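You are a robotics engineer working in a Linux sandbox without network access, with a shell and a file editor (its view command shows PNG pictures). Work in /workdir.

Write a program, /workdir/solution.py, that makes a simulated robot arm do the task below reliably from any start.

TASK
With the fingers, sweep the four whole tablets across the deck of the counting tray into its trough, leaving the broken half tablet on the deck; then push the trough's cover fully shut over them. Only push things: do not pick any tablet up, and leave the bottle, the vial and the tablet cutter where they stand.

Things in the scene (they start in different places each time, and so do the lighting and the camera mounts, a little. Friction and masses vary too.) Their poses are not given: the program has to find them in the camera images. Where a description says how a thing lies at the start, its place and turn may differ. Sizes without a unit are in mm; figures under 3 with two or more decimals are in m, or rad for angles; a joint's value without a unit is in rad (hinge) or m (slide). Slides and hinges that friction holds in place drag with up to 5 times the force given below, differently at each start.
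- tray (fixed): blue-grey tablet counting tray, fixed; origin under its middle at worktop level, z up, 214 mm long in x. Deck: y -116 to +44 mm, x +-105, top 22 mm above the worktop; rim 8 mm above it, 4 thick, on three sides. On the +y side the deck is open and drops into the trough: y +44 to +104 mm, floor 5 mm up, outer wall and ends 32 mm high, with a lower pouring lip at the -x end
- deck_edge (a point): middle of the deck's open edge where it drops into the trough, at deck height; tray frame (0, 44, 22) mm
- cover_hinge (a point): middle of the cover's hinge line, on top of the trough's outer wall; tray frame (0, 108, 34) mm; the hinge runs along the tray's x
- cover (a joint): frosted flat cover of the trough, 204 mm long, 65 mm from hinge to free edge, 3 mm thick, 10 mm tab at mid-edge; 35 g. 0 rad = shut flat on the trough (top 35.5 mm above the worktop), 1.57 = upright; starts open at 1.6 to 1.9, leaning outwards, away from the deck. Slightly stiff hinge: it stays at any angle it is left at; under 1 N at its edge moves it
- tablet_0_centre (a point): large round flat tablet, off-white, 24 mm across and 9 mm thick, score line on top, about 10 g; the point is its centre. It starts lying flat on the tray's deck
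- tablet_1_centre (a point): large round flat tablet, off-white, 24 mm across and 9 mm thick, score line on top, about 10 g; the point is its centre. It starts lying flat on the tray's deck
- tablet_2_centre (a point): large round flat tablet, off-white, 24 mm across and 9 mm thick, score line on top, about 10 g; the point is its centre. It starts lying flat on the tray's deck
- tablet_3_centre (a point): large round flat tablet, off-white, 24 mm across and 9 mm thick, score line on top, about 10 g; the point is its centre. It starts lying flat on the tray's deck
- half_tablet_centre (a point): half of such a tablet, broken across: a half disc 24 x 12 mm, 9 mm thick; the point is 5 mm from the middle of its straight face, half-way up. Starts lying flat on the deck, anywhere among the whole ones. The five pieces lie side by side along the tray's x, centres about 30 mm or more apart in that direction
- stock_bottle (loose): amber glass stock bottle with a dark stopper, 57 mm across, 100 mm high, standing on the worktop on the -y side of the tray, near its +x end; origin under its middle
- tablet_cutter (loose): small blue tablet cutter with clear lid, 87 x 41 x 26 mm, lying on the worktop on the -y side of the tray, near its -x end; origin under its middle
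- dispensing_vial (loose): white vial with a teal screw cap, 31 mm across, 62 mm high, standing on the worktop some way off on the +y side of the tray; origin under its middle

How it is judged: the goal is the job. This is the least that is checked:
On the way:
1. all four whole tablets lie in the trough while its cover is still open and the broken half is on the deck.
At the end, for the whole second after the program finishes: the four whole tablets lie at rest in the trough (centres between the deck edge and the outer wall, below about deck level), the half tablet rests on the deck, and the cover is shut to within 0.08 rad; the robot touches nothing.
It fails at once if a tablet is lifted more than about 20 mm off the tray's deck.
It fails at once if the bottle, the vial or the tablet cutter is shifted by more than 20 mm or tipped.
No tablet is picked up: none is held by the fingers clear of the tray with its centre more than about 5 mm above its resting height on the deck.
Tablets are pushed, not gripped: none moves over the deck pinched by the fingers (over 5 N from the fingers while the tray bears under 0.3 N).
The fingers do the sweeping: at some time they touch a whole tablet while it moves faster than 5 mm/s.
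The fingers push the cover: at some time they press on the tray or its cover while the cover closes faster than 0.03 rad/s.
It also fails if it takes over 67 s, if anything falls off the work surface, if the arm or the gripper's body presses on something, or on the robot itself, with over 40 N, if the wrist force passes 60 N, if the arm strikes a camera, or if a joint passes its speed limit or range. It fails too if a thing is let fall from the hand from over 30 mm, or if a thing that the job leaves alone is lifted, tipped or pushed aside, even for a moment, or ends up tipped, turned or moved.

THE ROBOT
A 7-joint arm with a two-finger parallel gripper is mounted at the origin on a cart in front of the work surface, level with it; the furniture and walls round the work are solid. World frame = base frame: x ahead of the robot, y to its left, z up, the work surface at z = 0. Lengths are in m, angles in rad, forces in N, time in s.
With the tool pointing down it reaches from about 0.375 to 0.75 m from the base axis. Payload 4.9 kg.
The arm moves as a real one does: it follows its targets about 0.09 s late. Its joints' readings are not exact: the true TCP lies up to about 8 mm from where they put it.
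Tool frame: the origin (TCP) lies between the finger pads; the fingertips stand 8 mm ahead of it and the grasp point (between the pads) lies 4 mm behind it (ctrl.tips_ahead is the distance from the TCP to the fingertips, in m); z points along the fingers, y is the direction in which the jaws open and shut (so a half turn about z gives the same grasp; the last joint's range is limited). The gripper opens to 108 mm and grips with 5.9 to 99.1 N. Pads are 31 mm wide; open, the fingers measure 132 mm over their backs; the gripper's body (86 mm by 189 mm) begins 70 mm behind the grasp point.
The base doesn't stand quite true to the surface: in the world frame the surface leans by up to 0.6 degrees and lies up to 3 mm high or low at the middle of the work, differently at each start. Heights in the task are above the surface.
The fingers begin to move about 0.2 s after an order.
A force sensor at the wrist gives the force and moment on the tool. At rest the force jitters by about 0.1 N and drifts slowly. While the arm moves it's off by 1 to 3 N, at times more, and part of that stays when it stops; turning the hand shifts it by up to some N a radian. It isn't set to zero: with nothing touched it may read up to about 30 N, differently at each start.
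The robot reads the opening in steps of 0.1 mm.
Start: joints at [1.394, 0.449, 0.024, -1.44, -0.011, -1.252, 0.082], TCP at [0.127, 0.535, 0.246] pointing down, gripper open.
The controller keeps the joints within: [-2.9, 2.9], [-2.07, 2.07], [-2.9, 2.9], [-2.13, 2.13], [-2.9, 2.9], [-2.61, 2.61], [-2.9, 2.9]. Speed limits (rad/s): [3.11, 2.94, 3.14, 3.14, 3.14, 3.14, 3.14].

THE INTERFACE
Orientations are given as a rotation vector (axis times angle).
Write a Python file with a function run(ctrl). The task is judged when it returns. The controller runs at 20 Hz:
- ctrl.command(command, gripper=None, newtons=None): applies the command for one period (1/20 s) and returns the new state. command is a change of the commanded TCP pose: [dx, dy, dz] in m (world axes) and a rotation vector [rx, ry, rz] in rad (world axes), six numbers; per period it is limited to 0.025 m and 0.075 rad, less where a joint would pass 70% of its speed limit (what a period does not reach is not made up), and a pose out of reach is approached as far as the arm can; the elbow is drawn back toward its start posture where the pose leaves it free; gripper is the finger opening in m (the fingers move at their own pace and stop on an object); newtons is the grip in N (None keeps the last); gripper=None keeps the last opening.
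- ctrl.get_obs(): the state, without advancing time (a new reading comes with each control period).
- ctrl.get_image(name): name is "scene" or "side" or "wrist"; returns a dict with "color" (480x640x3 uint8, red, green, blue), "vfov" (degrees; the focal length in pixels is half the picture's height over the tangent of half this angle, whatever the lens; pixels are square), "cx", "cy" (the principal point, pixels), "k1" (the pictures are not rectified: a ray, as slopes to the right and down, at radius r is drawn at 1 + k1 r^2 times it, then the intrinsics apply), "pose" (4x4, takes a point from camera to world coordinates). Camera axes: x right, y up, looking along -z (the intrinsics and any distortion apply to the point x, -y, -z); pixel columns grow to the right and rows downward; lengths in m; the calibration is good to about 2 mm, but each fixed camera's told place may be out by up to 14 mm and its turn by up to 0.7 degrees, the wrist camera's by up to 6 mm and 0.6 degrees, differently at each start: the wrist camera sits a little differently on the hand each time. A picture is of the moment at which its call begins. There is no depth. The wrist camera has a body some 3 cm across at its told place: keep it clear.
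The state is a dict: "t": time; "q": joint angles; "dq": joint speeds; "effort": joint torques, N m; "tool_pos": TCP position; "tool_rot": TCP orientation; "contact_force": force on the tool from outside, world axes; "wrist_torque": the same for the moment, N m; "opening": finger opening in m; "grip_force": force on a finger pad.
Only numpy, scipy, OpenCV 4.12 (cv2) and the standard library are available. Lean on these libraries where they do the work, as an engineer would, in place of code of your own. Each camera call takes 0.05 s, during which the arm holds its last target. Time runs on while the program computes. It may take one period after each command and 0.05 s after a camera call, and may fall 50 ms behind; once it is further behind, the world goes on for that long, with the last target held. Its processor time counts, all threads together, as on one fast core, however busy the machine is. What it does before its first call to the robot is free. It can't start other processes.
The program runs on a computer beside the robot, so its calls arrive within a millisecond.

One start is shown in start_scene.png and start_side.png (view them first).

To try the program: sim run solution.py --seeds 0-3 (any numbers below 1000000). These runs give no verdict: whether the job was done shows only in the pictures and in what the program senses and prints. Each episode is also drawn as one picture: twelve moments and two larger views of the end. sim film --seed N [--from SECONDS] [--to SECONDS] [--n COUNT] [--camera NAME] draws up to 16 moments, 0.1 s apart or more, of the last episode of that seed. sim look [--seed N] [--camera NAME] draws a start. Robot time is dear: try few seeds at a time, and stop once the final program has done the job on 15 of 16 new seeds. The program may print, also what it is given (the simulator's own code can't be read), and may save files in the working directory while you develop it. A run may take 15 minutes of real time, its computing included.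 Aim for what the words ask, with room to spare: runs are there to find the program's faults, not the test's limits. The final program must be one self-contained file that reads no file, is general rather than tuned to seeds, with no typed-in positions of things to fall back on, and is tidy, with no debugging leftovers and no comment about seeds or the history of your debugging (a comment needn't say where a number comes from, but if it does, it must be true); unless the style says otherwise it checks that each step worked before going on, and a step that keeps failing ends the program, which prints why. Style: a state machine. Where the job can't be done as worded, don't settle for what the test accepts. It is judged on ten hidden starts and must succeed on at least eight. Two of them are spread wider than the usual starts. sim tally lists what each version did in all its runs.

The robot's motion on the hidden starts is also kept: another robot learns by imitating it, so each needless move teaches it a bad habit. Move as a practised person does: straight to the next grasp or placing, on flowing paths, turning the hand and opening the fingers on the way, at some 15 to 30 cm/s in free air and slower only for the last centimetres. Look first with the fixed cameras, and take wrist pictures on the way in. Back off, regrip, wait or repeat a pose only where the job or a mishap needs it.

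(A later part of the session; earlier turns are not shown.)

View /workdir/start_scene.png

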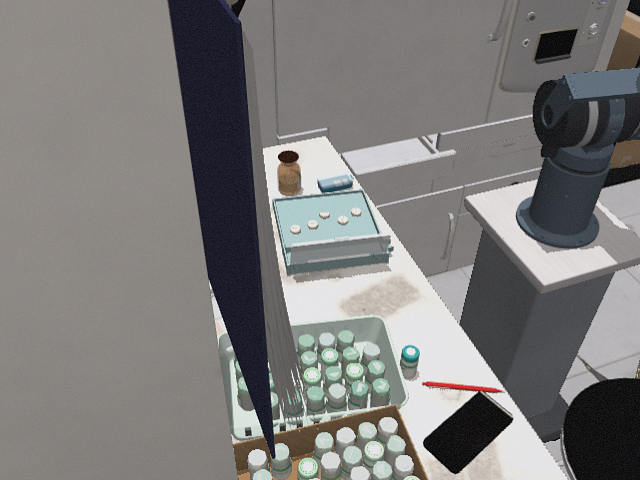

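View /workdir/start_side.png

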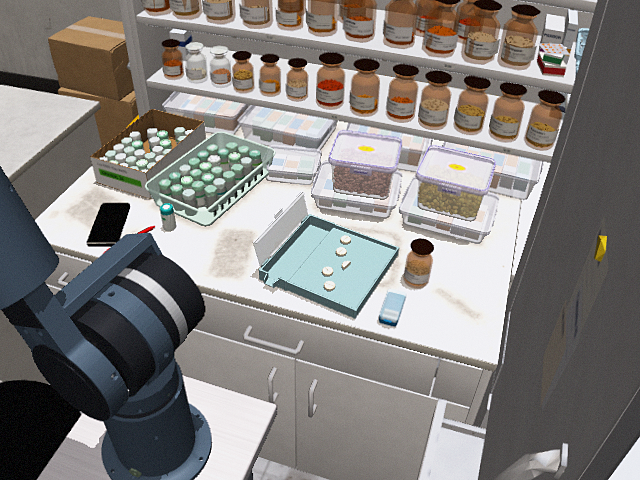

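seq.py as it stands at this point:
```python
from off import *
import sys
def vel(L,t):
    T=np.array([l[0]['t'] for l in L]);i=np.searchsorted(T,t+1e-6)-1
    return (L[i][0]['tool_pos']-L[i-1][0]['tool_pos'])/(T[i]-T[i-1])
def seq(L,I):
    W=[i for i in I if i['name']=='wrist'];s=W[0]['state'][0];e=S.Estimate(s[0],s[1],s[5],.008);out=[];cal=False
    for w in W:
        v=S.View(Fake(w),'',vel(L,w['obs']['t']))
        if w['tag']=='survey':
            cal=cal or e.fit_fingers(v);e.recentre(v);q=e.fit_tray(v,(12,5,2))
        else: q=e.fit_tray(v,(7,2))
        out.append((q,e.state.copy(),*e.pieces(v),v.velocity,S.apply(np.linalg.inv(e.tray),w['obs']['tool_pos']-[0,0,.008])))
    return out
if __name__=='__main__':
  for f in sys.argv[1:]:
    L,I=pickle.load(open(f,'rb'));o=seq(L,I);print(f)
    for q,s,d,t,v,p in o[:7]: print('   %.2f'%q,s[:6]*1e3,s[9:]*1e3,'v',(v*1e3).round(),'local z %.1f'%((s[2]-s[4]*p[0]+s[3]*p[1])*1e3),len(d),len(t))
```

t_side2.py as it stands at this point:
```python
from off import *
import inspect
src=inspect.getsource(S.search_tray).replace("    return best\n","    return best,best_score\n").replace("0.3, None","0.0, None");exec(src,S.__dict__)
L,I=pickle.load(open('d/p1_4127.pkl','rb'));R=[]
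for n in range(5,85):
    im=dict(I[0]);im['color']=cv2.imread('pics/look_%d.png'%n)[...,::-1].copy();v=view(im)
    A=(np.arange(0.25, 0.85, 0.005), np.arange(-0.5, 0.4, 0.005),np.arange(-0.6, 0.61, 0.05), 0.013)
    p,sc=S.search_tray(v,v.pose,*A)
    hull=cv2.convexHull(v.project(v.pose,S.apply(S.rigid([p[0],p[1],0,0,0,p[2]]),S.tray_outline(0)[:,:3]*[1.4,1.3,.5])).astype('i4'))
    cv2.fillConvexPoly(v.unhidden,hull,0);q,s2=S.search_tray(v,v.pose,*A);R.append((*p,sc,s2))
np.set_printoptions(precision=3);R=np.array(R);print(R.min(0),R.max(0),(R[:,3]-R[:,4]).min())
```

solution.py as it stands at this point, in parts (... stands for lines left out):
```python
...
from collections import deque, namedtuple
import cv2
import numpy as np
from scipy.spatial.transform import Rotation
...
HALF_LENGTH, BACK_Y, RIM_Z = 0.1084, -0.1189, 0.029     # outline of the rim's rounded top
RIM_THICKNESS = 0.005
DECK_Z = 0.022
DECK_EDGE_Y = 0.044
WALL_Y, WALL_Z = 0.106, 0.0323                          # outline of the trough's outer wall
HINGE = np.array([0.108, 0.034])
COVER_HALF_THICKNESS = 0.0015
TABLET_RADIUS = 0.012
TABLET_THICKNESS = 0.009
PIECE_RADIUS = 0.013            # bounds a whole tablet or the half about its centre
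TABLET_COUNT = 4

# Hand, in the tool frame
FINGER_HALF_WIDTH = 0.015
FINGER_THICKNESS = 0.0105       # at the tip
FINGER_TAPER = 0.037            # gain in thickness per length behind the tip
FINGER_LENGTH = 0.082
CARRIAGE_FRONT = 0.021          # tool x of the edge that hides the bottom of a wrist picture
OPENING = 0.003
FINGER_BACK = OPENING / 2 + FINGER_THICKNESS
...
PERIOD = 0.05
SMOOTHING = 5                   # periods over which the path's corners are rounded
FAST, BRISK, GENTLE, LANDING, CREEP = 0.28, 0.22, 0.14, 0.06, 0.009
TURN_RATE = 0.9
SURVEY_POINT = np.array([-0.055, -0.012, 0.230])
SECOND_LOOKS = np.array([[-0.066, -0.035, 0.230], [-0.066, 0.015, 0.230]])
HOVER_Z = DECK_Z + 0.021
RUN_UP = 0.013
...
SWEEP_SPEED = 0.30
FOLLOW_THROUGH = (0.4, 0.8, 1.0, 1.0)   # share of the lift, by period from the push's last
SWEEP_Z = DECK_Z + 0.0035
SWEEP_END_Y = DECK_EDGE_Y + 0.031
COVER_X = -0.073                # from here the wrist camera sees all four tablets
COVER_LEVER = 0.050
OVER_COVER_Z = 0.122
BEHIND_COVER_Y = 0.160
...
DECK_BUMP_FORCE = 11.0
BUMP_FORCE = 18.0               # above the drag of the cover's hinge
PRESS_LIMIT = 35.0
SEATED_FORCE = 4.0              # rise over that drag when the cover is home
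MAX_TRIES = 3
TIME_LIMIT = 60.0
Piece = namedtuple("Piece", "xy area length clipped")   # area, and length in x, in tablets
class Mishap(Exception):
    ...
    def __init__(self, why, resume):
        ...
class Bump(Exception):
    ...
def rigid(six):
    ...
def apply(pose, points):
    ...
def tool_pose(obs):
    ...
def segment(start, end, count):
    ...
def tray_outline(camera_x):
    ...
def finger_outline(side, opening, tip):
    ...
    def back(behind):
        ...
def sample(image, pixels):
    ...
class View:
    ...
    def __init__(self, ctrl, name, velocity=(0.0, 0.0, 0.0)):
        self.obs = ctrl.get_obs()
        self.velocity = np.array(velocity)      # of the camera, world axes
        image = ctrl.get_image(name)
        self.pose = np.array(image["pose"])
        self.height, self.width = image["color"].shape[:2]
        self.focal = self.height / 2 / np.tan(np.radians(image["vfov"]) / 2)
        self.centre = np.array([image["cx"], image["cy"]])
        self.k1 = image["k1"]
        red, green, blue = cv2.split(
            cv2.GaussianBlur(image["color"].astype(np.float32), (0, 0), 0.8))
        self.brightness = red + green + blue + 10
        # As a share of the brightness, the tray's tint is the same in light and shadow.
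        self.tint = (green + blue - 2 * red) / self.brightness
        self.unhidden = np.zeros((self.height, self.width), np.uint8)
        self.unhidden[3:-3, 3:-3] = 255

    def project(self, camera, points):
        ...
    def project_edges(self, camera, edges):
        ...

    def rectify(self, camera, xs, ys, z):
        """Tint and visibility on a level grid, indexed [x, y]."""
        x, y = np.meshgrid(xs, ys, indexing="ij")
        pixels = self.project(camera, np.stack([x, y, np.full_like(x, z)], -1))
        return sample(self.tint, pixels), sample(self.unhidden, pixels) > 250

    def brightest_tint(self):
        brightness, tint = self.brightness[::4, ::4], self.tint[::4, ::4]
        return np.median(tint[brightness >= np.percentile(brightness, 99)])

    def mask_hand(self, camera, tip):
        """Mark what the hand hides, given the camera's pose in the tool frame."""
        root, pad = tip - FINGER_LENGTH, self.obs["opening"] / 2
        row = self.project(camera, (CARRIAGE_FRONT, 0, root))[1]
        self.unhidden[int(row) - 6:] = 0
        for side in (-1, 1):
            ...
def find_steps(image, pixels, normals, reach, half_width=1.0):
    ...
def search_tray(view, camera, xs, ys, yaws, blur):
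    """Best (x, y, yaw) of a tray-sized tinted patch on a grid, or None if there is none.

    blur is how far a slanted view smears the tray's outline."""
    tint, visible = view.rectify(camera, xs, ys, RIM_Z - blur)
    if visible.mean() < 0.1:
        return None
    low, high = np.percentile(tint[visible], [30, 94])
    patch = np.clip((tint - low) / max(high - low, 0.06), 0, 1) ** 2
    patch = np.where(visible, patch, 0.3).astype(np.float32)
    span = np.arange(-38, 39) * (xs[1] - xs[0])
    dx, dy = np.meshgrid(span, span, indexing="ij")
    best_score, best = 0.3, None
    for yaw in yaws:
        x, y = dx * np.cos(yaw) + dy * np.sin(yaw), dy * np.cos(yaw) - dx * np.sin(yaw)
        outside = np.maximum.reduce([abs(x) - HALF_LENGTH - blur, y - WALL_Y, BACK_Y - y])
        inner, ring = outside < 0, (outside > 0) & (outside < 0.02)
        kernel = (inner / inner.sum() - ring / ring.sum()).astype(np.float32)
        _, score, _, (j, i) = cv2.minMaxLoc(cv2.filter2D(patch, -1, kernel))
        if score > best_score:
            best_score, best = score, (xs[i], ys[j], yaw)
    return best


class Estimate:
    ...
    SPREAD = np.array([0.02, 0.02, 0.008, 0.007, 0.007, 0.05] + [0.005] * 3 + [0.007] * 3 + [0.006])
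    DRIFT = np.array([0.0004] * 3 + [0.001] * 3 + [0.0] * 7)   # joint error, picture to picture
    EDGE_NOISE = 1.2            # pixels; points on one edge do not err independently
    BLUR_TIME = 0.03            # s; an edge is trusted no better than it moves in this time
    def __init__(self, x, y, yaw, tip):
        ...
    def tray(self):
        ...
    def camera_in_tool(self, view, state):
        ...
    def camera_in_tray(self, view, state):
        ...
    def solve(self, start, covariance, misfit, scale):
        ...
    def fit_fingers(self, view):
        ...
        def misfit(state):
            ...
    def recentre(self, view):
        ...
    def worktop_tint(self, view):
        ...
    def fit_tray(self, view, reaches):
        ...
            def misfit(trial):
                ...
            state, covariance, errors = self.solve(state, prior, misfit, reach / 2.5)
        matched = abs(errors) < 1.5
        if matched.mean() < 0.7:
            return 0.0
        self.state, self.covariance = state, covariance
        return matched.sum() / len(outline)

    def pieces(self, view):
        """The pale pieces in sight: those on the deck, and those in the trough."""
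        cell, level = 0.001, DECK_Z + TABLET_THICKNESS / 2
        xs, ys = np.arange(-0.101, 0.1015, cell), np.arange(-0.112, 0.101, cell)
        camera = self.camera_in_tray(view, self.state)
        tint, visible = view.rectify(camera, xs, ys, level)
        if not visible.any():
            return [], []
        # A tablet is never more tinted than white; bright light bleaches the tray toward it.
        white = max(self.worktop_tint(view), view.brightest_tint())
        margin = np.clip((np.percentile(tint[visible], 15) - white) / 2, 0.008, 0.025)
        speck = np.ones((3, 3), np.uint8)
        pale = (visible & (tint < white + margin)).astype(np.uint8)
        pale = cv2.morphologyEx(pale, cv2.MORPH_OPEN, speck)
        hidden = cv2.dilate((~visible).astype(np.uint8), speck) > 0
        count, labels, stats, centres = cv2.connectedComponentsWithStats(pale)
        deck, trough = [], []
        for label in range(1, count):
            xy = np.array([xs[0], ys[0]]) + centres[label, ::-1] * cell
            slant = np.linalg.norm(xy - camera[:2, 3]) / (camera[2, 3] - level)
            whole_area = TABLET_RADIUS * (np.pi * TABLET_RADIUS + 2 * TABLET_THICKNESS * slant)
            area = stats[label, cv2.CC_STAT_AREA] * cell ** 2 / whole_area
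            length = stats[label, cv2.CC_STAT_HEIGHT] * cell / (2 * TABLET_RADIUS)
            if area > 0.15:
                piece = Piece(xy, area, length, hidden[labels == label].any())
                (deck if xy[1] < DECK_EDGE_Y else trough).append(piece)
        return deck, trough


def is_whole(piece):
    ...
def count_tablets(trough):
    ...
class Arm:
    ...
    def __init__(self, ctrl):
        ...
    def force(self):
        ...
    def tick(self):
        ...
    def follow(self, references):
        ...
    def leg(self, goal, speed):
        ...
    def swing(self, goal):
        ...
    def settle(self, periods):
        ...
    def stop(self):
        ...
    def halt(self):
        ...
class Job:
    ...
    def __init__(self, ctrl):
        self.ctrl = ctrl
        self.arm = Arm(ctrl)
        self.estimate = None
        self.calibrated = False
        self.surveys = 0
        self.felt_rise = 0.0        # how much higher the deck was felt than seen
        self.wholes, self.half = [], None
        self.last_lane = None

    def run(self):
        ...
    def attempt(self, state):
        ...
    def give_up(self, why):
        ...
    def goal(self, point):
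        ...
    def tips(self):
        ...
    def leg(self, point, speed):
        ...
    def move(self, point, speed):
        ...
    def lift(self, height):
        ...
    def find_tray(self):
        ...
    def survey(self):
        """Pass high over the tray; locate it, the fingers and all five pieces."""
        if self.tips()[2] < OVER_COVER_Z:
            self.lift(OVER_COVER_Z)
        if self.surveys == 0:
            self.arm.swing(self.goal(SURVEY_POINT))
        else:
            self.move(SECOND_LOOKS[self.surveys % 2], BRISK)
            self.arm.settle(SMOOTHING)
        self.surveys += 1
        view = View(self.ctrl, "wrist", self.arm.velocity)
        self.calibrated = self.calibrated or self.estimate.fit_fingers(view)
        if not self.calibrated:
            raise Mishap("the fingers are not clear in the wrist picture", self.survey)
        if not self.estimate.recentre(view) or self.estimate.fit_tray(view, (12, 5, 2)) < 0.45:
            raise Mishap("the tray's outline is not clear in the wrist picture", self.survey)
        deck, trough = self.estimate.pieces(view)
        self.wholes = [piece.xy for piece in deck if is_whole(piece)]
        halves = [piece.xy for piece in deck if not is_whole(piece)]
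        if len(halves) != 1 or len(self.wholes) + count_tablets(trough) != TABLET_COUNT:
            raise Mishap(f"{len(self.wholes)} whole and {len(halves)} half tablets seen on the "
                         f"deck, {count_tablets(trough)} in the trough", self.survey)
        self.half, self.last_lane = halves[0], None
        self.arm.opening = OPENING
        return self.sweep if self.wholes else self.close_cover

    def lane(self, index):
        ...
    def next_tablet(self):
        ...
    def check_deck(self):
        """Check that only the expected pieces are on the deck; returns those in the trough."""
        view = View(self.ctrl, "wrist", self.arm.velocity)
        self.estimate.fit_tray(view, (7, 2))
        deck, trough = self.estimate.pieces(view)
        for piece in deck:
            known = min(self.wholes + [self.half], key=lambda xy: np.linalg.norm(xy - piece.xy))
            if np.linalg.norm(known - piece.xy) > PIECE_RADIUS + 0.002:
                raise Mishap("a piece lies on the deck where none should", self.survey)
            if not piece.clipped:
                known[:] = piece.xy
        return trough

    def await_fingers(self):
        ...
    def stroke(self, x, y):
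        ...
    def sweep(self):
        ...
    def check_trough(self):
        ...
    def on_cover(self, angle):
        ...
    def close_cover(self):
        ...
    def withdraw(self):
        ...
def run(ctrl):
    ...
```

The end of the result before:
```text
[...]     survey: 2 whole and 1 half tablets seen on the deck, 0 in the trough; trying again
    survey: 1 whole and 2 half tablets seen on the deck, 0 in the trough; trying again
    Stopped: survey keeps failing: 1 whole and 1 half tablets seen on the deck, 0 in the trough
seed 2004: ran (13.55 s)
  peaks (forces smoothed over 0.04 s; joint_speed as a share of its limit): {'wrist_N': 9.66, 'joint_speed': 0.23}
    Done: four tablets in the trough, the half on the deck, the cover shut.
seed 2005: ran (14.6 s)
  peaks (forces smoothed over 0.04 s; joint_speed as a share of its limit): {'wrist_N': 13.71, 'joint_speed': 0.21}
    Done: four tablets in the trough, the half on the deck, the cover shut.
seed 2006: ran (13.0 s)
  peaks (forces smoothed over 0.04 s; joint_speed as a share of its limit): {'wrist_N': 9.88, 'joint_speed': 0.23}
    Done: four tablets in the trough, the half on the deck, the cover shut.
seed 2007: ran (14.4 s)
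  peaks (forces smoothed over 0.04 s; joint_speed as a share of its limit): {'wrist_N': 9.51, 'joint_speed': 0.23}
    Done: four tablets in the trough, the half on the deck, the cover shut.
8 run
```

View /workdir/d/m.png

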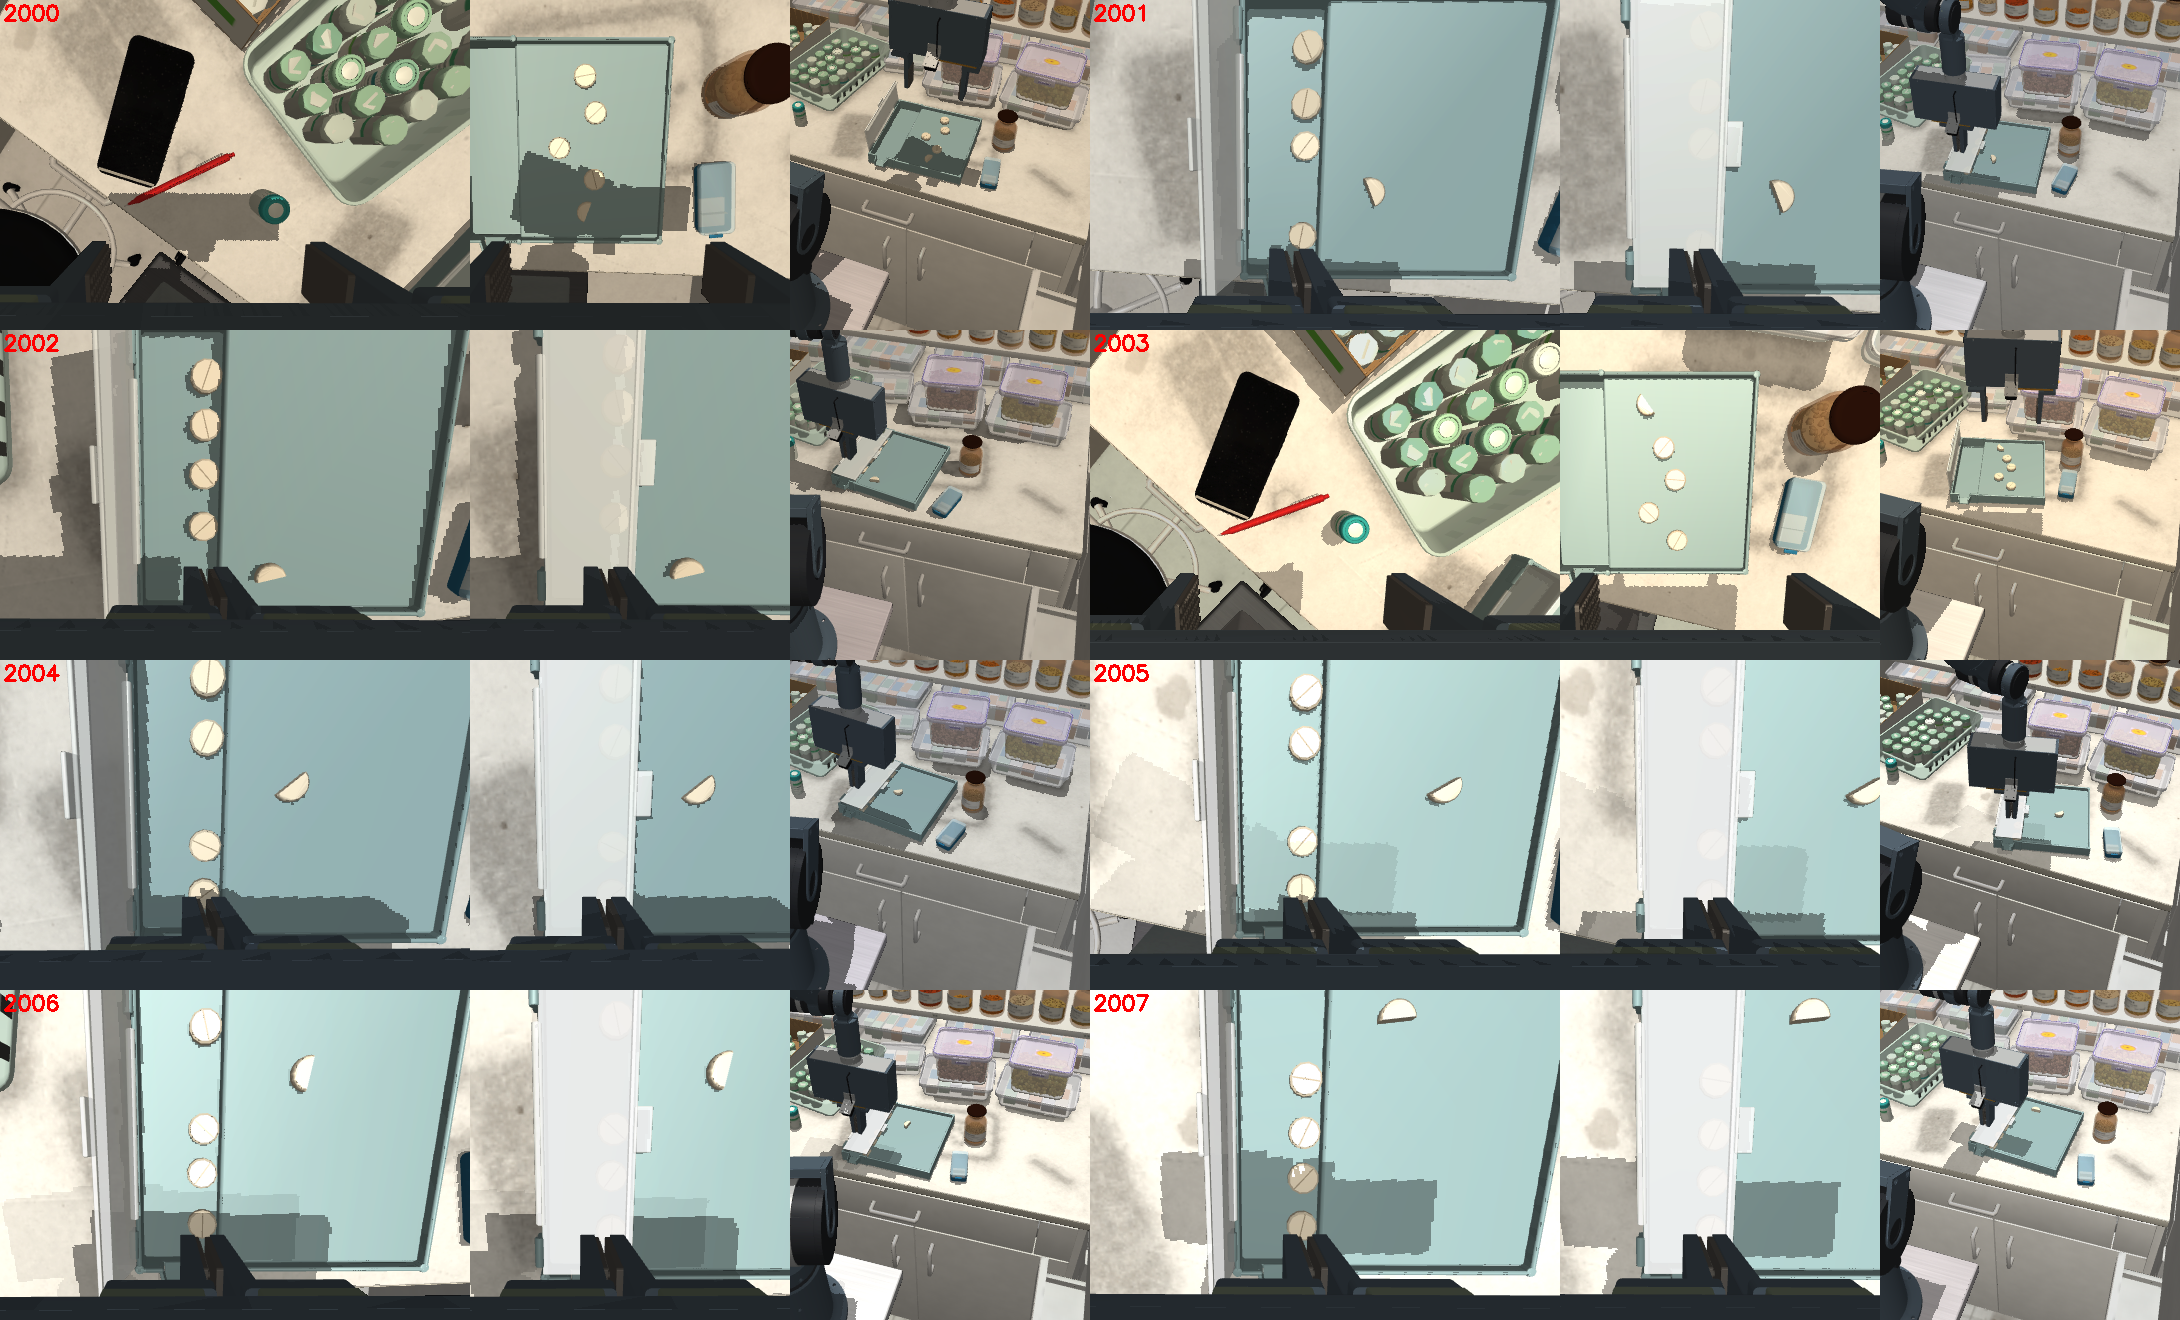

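```bash
cd /workdir; . ./mk.sh; mk; (sim run dev.py --seeds 2000; sim run dev.py --seeds 2003) > d/log2.txt; grep pkl d/log2.txt; cat > seg.py <<'E'
from seq import *
rows=[]
for f in sys.argv[1:]:
    L,I=pickle.load(open(f,'rb'));o=seq(L,I);W=[i for i in I if i['name']=='wrist'];row=[]
    for w,(q,s,d,t,vv,p) in list(zip(W,o))[:3]:
        v=S.View(Fake(w),'',vv);e=S.Estimate(0,0,0,.008);e.state=s;v.mask_hand(e.camera_in_tool(v,s),.008);C=e.camera_in_tray(v,s)
        xs,ys=np.arange(.125,-.125,-.0008),np.arange(.125,-.135,-.0008);tint,vis=v.rectify(C,xs,ys,.0265);T=v.tint;v.tint=w['color'];col,_=v.rectify(C,xs,ys,.0265);v.tint=T
        print(q,'worktop %.3f bright %.3f'%(e.worktop_tint(v),v.brightest_tint()),np.percentile(tint[30:-30,30:-30],[.5,2,4,10,15,50,90]).round(3).tolist(),[round(float(a.area),2) for a in d])
        row+=[col[...,::-1],cv2.applyColorMap(np.clip(128+tint*700,0,255).astype('u1'),2)]
    rows.append(np.hstack(row))
cv2.imwrite('d/m.png',np.vstack(rows))
E
python3 seg.py $(grep -o '/workdir/d/r_[0-9]*.pkl' d/log2.txt) d/r_388357.pkl
```

View /workdir/d/m.png

```text
    /workdir/d/r_383071.pkl
    /workdir/d/r_409902.pkl
0.9456521739130435 worktop -0.054 bright -0.053 [-0.104, -0.052, -0.033, 0.067, 0.073, 0.088, 0.099] [0.47, 0.87, 0.69, 0.83, 0.85]
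1.0 worktop -0.054 bright -0.051 [-0.076, -0.043, -0.024, 0.067, 0.073, 0.085, 0.095] [0.5, 0.86, 0.83, 0.84]
1.0 worktop -0.053 bright -0.050 [-0.087, -0.031, -0.011, 0.063, 0.073, 0.083, 0.092] [0.43, 0.87, 0.16]
0.9456521739130435 worktop -0.061 bright -0.022 [-0.042, -0.014, 0.01, 0.071, 0.074, 0.087, 0.097] [0.9, 0.81, 0.58]
0.9891304347826086 worktop -0.059 bright -0.022 [-0.038, -0.008, 0.017, 0.071, 0.073, 0.085, 0.095] [0.89, 0.44, 0.34]
1.0 worktop -0.060 bright -0.018 [-0.029, -0.001, 0.026, 0.074, 0.076, 0.083, 0.091] [0.93, 0.4]
0.9239130434782609 worktop -0.005 bright 0.018 [-0.099, -0.0, 0.019, 0.056, 0.062, 0.086, 0.109] [0.97, 0.99, 1.0, 1.01, 0.49]
0.5434782608695652 worktop 0.005 bright 0.017 [-0.107, -0.06, 0.013, 0.062, 0.073, 0.118, 0.167] [0.5, 0.98, 0.54]
0.45652173913043476 worktop 0.010 bright 0.016 [-0.111, -0.034, 0.056, 0.096, 0.104, 0.139, 0.17] [0.95, 0.52]
```

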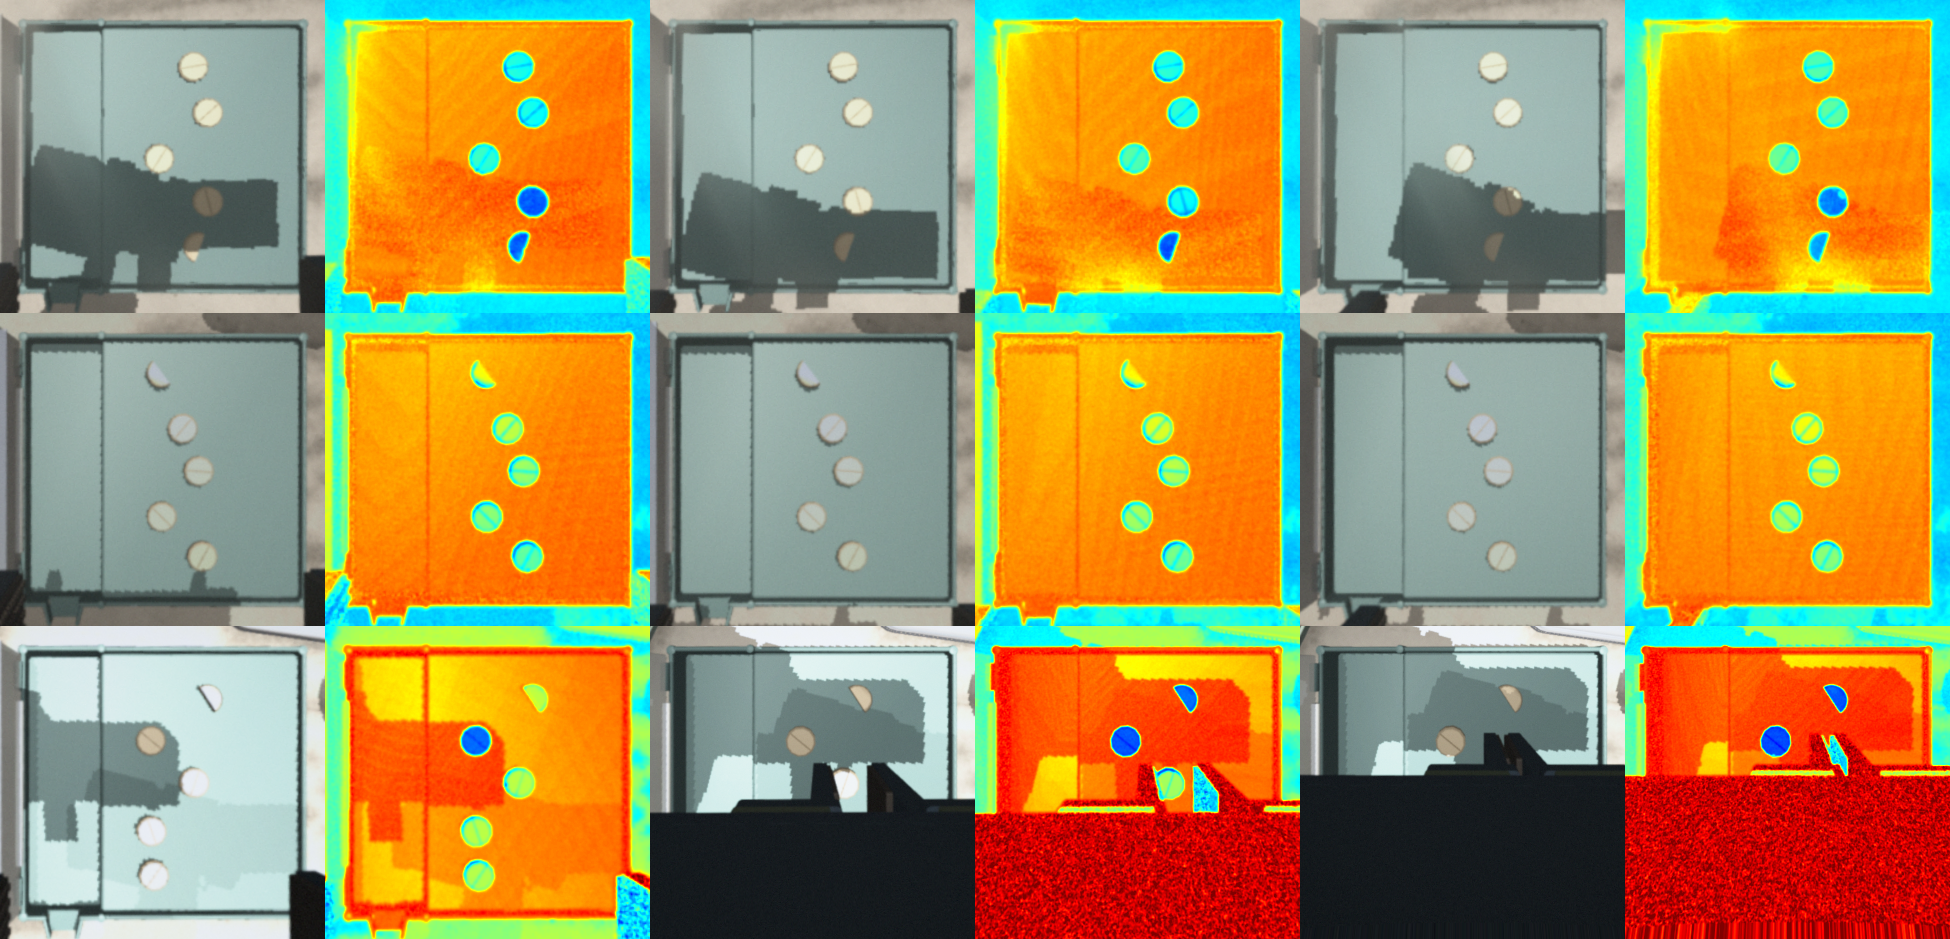

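```bash
cd /workdir; for s in $(seq 2000 2007) $(seq 300 351); do sim look --seed $s --camera side; done | tail -1; cat > col.py <<'E'
from seq import *
import glob
np.set_printoptions(precision=3)
def feats(c):
    c=cv2.GaussianBlur(c.astype('f4'),(0,0),.8);r,g,b=cv2.split(c)
    return (g+b-2*r)/(r+g+b+10),(g-r)/(g+r+7)
xs,ys=np.arange(-.1,.1,.001),np.arange(-.11,.1,.001)
for f in sorted(glob.glob('d/r_*.pkl')):
    L,I=pickle.load(open(f,'rb'));o=seq(L,I);W=[i for i in I if i['name']=='wrist'];w=W[0];s=o[0][1]
    v=S.View(Fake(w),'',o[0][4]);e=S.Estimate(0,0,0,.008);e.state=s;v.mask_hand(e.camera_in_tool(v,s),.008);C=e.camera_in_tray(v,s)
    v.tint=feats(w['color'])[1];g,vis=v.rectify(C,xs,ys,.0265);wt=e.worktop_tint(v);gm=cv2.blur(g,(7,7));gm[~vis]=1;m=np.ones_like(vis,'u1');T=[]
    for k in range(5):
        i=np.unravel_index(np.where(m,cv2.blur(np.where(vis,g,1),(13,13)),9).argmin(),g.shape);T.append(gm[i]);cv2.circle(m,i[::-1],21,0,-1)
    print(f,'worktop %.3f'%wt,'tabs',np.array(T),'tray',np.percentile(g[(m>0)&vis],[.1,1,15,50,90]))
L,I=pickle.load(open('d/p1_4127.pkl','rb'));R=[]
for n in range(5,145):
    im=dict(I[0]);im['color']=cv2.imread('pics/look_%d.png'%n)[...,::-1].copy();v=view(im)
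    p=S.search_tray(v,v.pose,np.arange(0.25, 0.85, 0.005), np.arange(-0.5, 0.4, 0.005),np.arange(-0.6, 0.61, 0.05), 0.013);C=np.linalg.inv(S.rigid([p[0],p[1],0,0,0,p[2]]))@v.pose
    row=[n]
    for F in feats(im['color']):
        v.tint=F;g,_=v.rectify(C,np.arange(-.09,.085,.001),np.arange(-.095,.07,.001),.0265);m=np.ones(g.shape,'u1');T=[];gm=cv2.blur(g,(9,9))
        for k in range(4):
            i=np.unravel_index(np.where(m,gm,9).argmin(),g.shape);T.append(gm[i]);cv2.circle(m,i[::-1],22,0,-1)
        row+=[max(T),np.percentile(g,25),np.percentile(g,25)-max(T)]
    R.append(row)
R=np.array(R);print(R[np.argsort(R[:,6])[:12]]);print(np.percentile(R,[0,5,50,95,100],axis=0))
E
python3 col.py
```

```text
picture: /workdir/pics/look_144.png
d/r_376816.pkl worktop -0.040 tabs [-0.065 -0.037 -0.036 -0.03  -0.025] tray [0.071 0.073 0.077 0.08  0.084]
d/r_383071.pkl worktop -0.022 tabs [-0.038 -0.036 -0.006  0.     0.003] tray [0.04  0.051 0.064 0.074 0.083]
d/r_385908.pkl worktop 0.004 tabs [-0.025 -0.023 -0.006 -0.004 -0.004] tray [0.08  0.082 0.089 0.101 0.116]
d/r_387238.pkl worktop -0.025 tabs [-0.034 -0.042 -0.023 -0.017 -0.012] tray [0.063 0.069 0.075 0.079 0.083]
d/r_388357.pkl worktop 0.005 tabs [-0.038  0.007  0.005  0.009  0.009] tray [0.036 0.038 0.051 0.07  0.087]
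d/r_389441.pkl worktop -0.011 tabs [-0.04  -0.035 -0.032 -0.033 -0.025] tray [0.093 0.095 0.099 0.103 0.11 ]
d/r_406738.pkl worktop -0.015 tabs [-0.039 -0.039 -0.037 -0.036 -0.038] tray [0.085 0.089 0.096 0.1   0.106]
d/r_409902.pkl worktop -0.024 tabs [0.017 0.015 0.01  0.017 0.016] tray [0.057 0.06  0.066 0.075 0.083]
d/r_412731.pkl worktop -0.001 tabs [-0.03  -0.024 -0.024 -0.023 -0.026] tray [0.096 0.098 0.103 0.11  0.119]
d/r_422696.pkl worktop -0.007 tabs [-0.035 -0.034 -0.012 -0.009 -0.006] tray [0.07  0.072 0.08  0.092 0.106]
[[ 26.     -0.068   0.058   0.126  -0.027   0.044   0.071]
 [128.     -0.047   0.082   0.129  -0.016   0.059   0.075]
 [ 95.     -0.058   0.078   0.136  -0.013   0.065   0.078]
 [  9.     -0.067   0.074   0.142  -0.017   0.066   0.083]
 [113.     -0.082   0.074   0.156  -0.023   0.065   0.089]
 [117.     -0.051   0.103   0.155  -0.014   0.078   0.092]
 [ 59.     -0.048   0.107   0.155  -0.012   0.081   0.092]
 [ 60.     -0.088   0.075   0.163  -0.036   0.057   0.093]
 [ 52.     -0.051   0.106   0.157  -0.019   0.075   0.094]
 [ 40.     -0.046   0.114   0.16   -0.009   0.085   0.094]
 [  6.     -0.073   0.087   0.159  -0.025   0.07    0.095]
 [ 55.     -0.076   0.089   0.164  -0.026   0.069   0.095]]
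[[  5.     -0.13    0.058   0.126  -0.054   0.044   0.071]
 [ 11.95   -0.107   0.078   0.156  -0.042   0.066   0.093]
 [ 74.5    -0.072   0.118   0.192  -0.026   0.088   0.113]
 [137.05   -0.046   0.148   0.219  -0.011   0.105   0.13 ]
 [144.     -0.02    0.162   0.236  -0.003   0.114   0.14 ]]
```

```bash
cd /workdir; sed -i 's/range(5,85)/range(5,145)/' t_side2.py; python3 t_side2.py; cp solution.py d/solution_v2.py; python3 - <<'E'
s=open('solution.py').read()
def rep(a,b):
    global s
    assert s.count(a)==1,a
    s=s.replace(a,b)
rep("""        self.brightness = red + green + blue + 10
        # As a share of the brightness, the tray's tint is the same in light and shadow.
        self.tint = (green + blue - 2 * red) / self.brightness
""","""        self.brightness = red + green + 7
        # The tray has more green than red, by the same share in light and shadow. Blue is
        # left out: white balance can turn an overexposed tablet blue.
        self.tint = (green - red) / self.brightness
""")
rep("red, green, blue = cv2.split(","red, green, _ = cv2.split(")
rep('''    def brightest_tint(self):
        brightness, tint = self.brightness[::4, ::4], self.tint[::4, ::4]
        return np.median(tint[brightness >= np.percentile(brightness, 99)])

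''','')
rep("max(high - low, 0.06)","max(high - low, 0.035)")
rep("> 0.025\n","> 0.015\n")
rep("    def pieces(self, view):","    def pieces(self, view, pale_limit):")
a=s.index("        # A tablet is never more tinted");b=s.index("        pale = cv2.morphologyEx(pale")
s=s[:a]+"""        # Glare bleaches the tray, so a piece must also be paler than what surrounds it.
        tint[~visible] = np.median(tint[visible])
        around = cv2.morphologyEx(tint, cv2.MORPH_CLOSE, np.ones((35, 35), np.uint8))
        pale = (tint < np.minimum(pale_limit, 0.55 * around)).astype(np.uint8)
        speck = np.ones((3, 3), np.uint8)
"""+s[b:]
rep("TABLET_COUNT = 4\n","TABLET_COUNT = 4\nPALE_LIMITS = (0.034, 0.027, 0.044)     # tints that may divide tablet from tray, likeliest first\n")
a=s.index("        deck, trough = self.estimate.pieces(view)\n        self.wholes");b=s.index("        self.half, self.last_lane = halves[0]")
s=s[:a]+"""        for self.pale_limit in PALE_LIMITS:
            deck, trough = self.estimate.pieces(view, self.pale_limit)
            self.wholes = [piece.xy for piece in deck if is_whole(piece)]
            halves = [piece.xy for piece in deck if not is_whole(piece)]
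            if len(halves) == 1 and len(self.wholes) + count_tablets(trough) == TABLET_COUNT:
                break
        else:
            raise Mishap(f"{len(self.wholes)} whole and {len(halves)} half tablets seen on the "
                         f"deck, {count_tablets(trough)} in the trough", self.survey)
"""+s[b:]
rep("self.estimate.pieces(view)","self.estimate.pieces(view, self.pale_limit)")
rep("        self.surveys = 0\n","        self.surveys = 0\n        self.pale_limit = PALE_LIMITS[0]\n")
open('solution.py','w').write(s)
E
python3 t_side2.py; sed -i 's/e.pieces(v)/e.pieces(v,LIM[0])/; s/^def seq/LIM=[0.034]\ndef seq/' seq.py
cat > allseq.py <<'E'
from seq import *
import glob
for f in sorted(glob.glob('d/r_*.pkl')):
    L,I=pickle.load(open(f,'rb'))
    for lim in(0.034,0.027,0.044):
        LIM[0]=lim;o=seq(L,I)
        if lim==.034: print(f,'fit',[round(float(a[0]),2) for a in o],'z',np.array([a[1][2] for a in o])*1e3,'was %.1f'%(L[-1][2][2]*1e3),'mount',(o[-1][1]-np.r_[L[-1][2],0][:13])[6:9]*1e3)
        print('    ',lim,' | '.join(','.join('%.2f'%p.area+'c'*int(p.clipped) for p in a[2])+' T%d'%S.count_tablets(a[3]) for a in o[:8]))
E
python3 allseq.py
```

```text
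[ 0.455 -0.26  -0.2    0.518  0.287] [0.57  0.    0.25  0.841 0.499] 0.09278362989425659
[ 0.455 -0.26  -0.2    0.542  0.288] [0.57  0.    0.25  0.837 0.426] 0.19251054525375366
d/r_376816.pkl fit [0.96, 0.42, 0.35, 0.43, 0.53, 0.39, 0.47] z [0.8 0.9 0.9 0.9 1.  1.  1.1] was 1.1 mount [ 0. -0.  0.]
     0.034 1.06,0.62,1.09,1.09,1.10 T0 | 0.90c,1.05 T0 | 0.96 T0 | 0.94c T1 | 0.92c T2 | 0.96,0.55 T3 | 0.54 T4
     0.027 1.04,0.61,1.07,1.07,1.07 T0 | 0.87c,1.02 T0 | 0.94 T0 | 0.93c T1 | 0.92c T2 | 0.95,0.54 T3 | 0.53 T4
     0.044 1.13,0.67,1.16,1.14,1.14 T0 | 0.94c,1.08 T0 | 0.98 T0 | 0.96c T1 | 0.93c T2 | 0.97,0.56 T3 | 0.55 T4
d/r_383071.pkl fit [0.95, 1.0, 1.0] z [4.  3.5 3.4] was 3.5 mount [ 0. -0.  0.]
     0.034 0.56,0.97,0.98,0.95,0.97 T0 | 0.58,0.98,0.98,0.96,0.97 T0 | 0.55,0.97,0.99,0.97,0.97 T1
     0.027 0.53,0.95,0.95,0.93,0.94 T0 | 0.55,0.95,0.95,0.94,0.93 T0 | 0.53,0.93,0.95,0.95,0.93 T0
     0.044 0.60,1.00,1.02,0.99,0.99 T0 | 0.63,1.01,1.01,0.99,0.99 T0 | 0.58,1.02,1.02,1.01,1.00 T1
d/r_385908.pkl fit [0.92, 0.39, 0.32, 0.43, 0.36, 0.37, 0.46] z [-2.1 -2.2 -2.2 -2.3 -2.  -1.9 -1.9] was -1.9 mount [ 0. -0. -0.]
     0.034 0.82,0.92,0.91,0.49,0.91 T0 | 0.25c,0.91 T0 | 0.89c T0 | 0.91,0.48 T1 | 0.85c,0.49 T2 | 0.91,0.50 T2 | 0.47 T4
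     0.027 0.80,0.90,0.89,0.47,0.88 T0 | 0.24c,0.87 T0 | 0.87c T0 | 0.90,0.47 T1 | 0.84c,0.48 T2 | 0.90,0.49 T2 | 0.45 T4
     0.044 0.88,0.97,0.96,0.54,0.93 T0 | 0.25c,0.93 T0 | 0.90c T0 | 0.93,0.48 T1 | 0.86c,0.51 T2 | 0.93,0.52 T2 | 0.49 T4
d/r_387238.pkl fit [0.98, 0.36, 0.41, 0.52, 0.4, 0.54] z [1.1 1.1 1.1 1.1 1.  1. ] was 0.8 mount [-0. -0.  0.]
     0.034 0.55,0.98,1.01,0.99,0.98 T0 | 0.95 T0 | 0.34c T1 | 0.40c T2 | 0.30c T3 | 0.56 T4
     0.027 0.53,0.97,0.97,0.96,0.95 T0 | 0.92 T0 | 0.33c T1 | 0.39c T2 | 0.29c T3 | 0.54 T4
     0.044 0.58,1.04,1.05,1.02,1.03 T0 | 0.96 T0 | 0.34c T1 | 0.40c T2 | 0.30c T3 | 0.58 T4
d/r_388357.pkl fit [0.92, 0.54, 0.46, 0.52, 0.36, 0.39, 0.35] z [0.5 0.7 0.7 0.6 0.5 0.4 0.2] was 0.1 mount [-0. -0.  0.]
     0.034 0.94,0.95,0.96,0.98,0.47 T0 | 0.50c,0.96,0.51 T0 | 0.93,0.50 T0 | 0.30c,0.50 T1 | 0.22c,0.53 T2 | 0.23c T3 | 0.42c T4
     0.027 0.91,0.93,0.93,0.96,0.45 T0 | 0.48c,0.94,0.50 T0 | 0.91,0.48 T0 | 0.30c,0.48 T1 | 0.22c,0.50 T2 | 0.23c T3 | 0.41c T4
     0.044 0.97,1.00,0.98,1.00,0.49 T0 | 0.50c,0.98,0.53 T1 | 0.94,0.51,0.52 T0 | 0.31c,0.51 T1 | 0.23c,0.53 T4 | 0.24c T3 | 0.43c T4
d/r_389441.pkl fit [0.91, 0.48, 0.53, 0.62, 0.41, 0.54] z [-0.6 -0.6 -0.7 -0.8 -0.9 -1. ] was -0.8 mount [-0.  -0.   0.1]
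     0.034 0.93,0.94,0.96,0.97,0.56 T0 | 0.25c,0.93,0.50 T0 | 0.25c,0.56 T1 | 0.24c,0.55 T2 | 0.28c,0.39c T3 | 0.52c T4
     0.027 0.91,0.90,0.94,0.93,0.54 T0 | 0.24c,0.91,0.49 T0 | 0.25c,0.55 T1 | 0.24c,0.54 T2 | 0.28c,0.39c T3 | 0.51c T4
     0.044 0.97,0.96,0.99,1.00,0.58 T0 | 0.25c,0.94,0.52 T0 | 0.26c,0.58 T1 | 0.25c,0.57 T2 | 0.29c,0.40c T3 | 0.53c T4
d/r_406738.pkl fit [0.92, 0.48, 0.5, 0.87, 0.48, 0.53, 0.38, 0.87, 0.42, 0.4, 0.6] z [2.  1.9 1.6 1.5 1.5 1.5 1.5 1.6 1.6 1.6 1.7] was 1.6 mount [-0. -0.  0.]
     0.034 0.96,0.98,0.99,1.00,0.52 T0 | 0.93,0.54 T0 | 0.30c,0.94,0.54 T0 | 0.96,0.98,1.00,1.00,0.52 T0 | 0.95,0.55 T0 | 0.46c,0.53 T1 | 0.38c,0.52 T2 | 0.98,1.00,0.51 T2
     0.027 0.93,0.96,0.97,0.98,0.51 T0 | 0.92,0.53 T0 | 0.29c,0.94,0.53 T0 | 0.95,0.95,0.98,0.98,0.50 T0 | 0.94,0.53 T0 | 0.46c,0.51 T1 | 0.38c,0.51 T2 | 0.96,0.97,0.51 T2
     0.044 0.98,1.01,1.02,1.02,0.54 T0 | 0.96,0.56 T0 | 0.30c,0.95,0.55 T0 | 0.98,1.02,1.03,1.05,0.54 T0 | 0.97,0.57 T0 | 0.46c,0.54 T1 | 0.39c,0.53 T2 | 1.00,1.03,0.55 T2
d/r_409902.pkl fit [0.95, 0.99, 1.0] z [-1.6 -2.4 -2.2] was -2.2 mount [-0. -0.  0.]
     0.034 0.93,0.95,0.96,0.98,0.49 T0 | 0.94,0.97,0.97,0.98,0.50 T0 | 0.96,0.97,1.01,1.01,0.48 T0
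     0.027 0.90,0.92,0.92,0.95,0.46 T0 | 0.90,0.93,0.94,0.95,0.46 T0 | 0.93,0.95,0.99,0.98,0.44 T0
     0.044 0.98,1.00,1.01,1.02,0.51 T0 | 1.00,1.02,1.02,1.02,0.51 T0 | 1.01,1.03,1.05,1.04,0.51 T0
d/r_412731.pkl fit [1.0, 0.36, 0.41, 0.53, 0.41, 0.53] z [3.1 3.3 3.3 3.3 3.3 3. ] was 3.0 mount [-0. -0.  0.]
     0.034 0.93,0.51,0.91,0.91,0.90 T0 | 0.20c,0.91 T0 | 0.38c T1 | 0.36c T2 | 0.41c,0.52c T3 | 0.53 T4
     0.027 0.90,0.49,0.88,0.89,0.87 T0 | 0.20c,0.91 T0 | 0.38c T1 | 0.34c T2 | 0.41c,0.51c T3 | 0.51 T4
     0.044 0.97,0.54,0.93,0.94,0.92 T0 | 0.20c,0.92 T0 | 0.39c T1 | 0.37c T2 | 0.42c,0.53c T3 | 0.54 T4
d/r_422696.pkl fit [0.96, 0.37, 0.51, 0.37, 0.4, 0.52] z [-2.1 -1.8 -1.7 -1.8 -1.8 -2. ] was -2.0 mount [ 0.  0. -0.]
     0.034 0.93,0.95,0.95,0.51,0.95 T0 | 0.93 T0 | 0.28c,0.51 T1 | 0.32c,0.51 T2 | 0.26c,0.50 T3 | 0.48 T4
     0.027 0.90,0.91,0.92,0.50,0.92 T0 | 0.92 T0 | 0.27c,0.50 T1 | 0.31c,0.50 T2 | 0.25c,0.49 T3 | 0.48 T4
     0.044 0.97,0.96,0.99,0.56,1.00 T0 | 0.95 T0 | 0.29c,0.51 T1 | 0.32c,0.53 T2 | 0.26c,0.51 T3 | 0.50 T4
```

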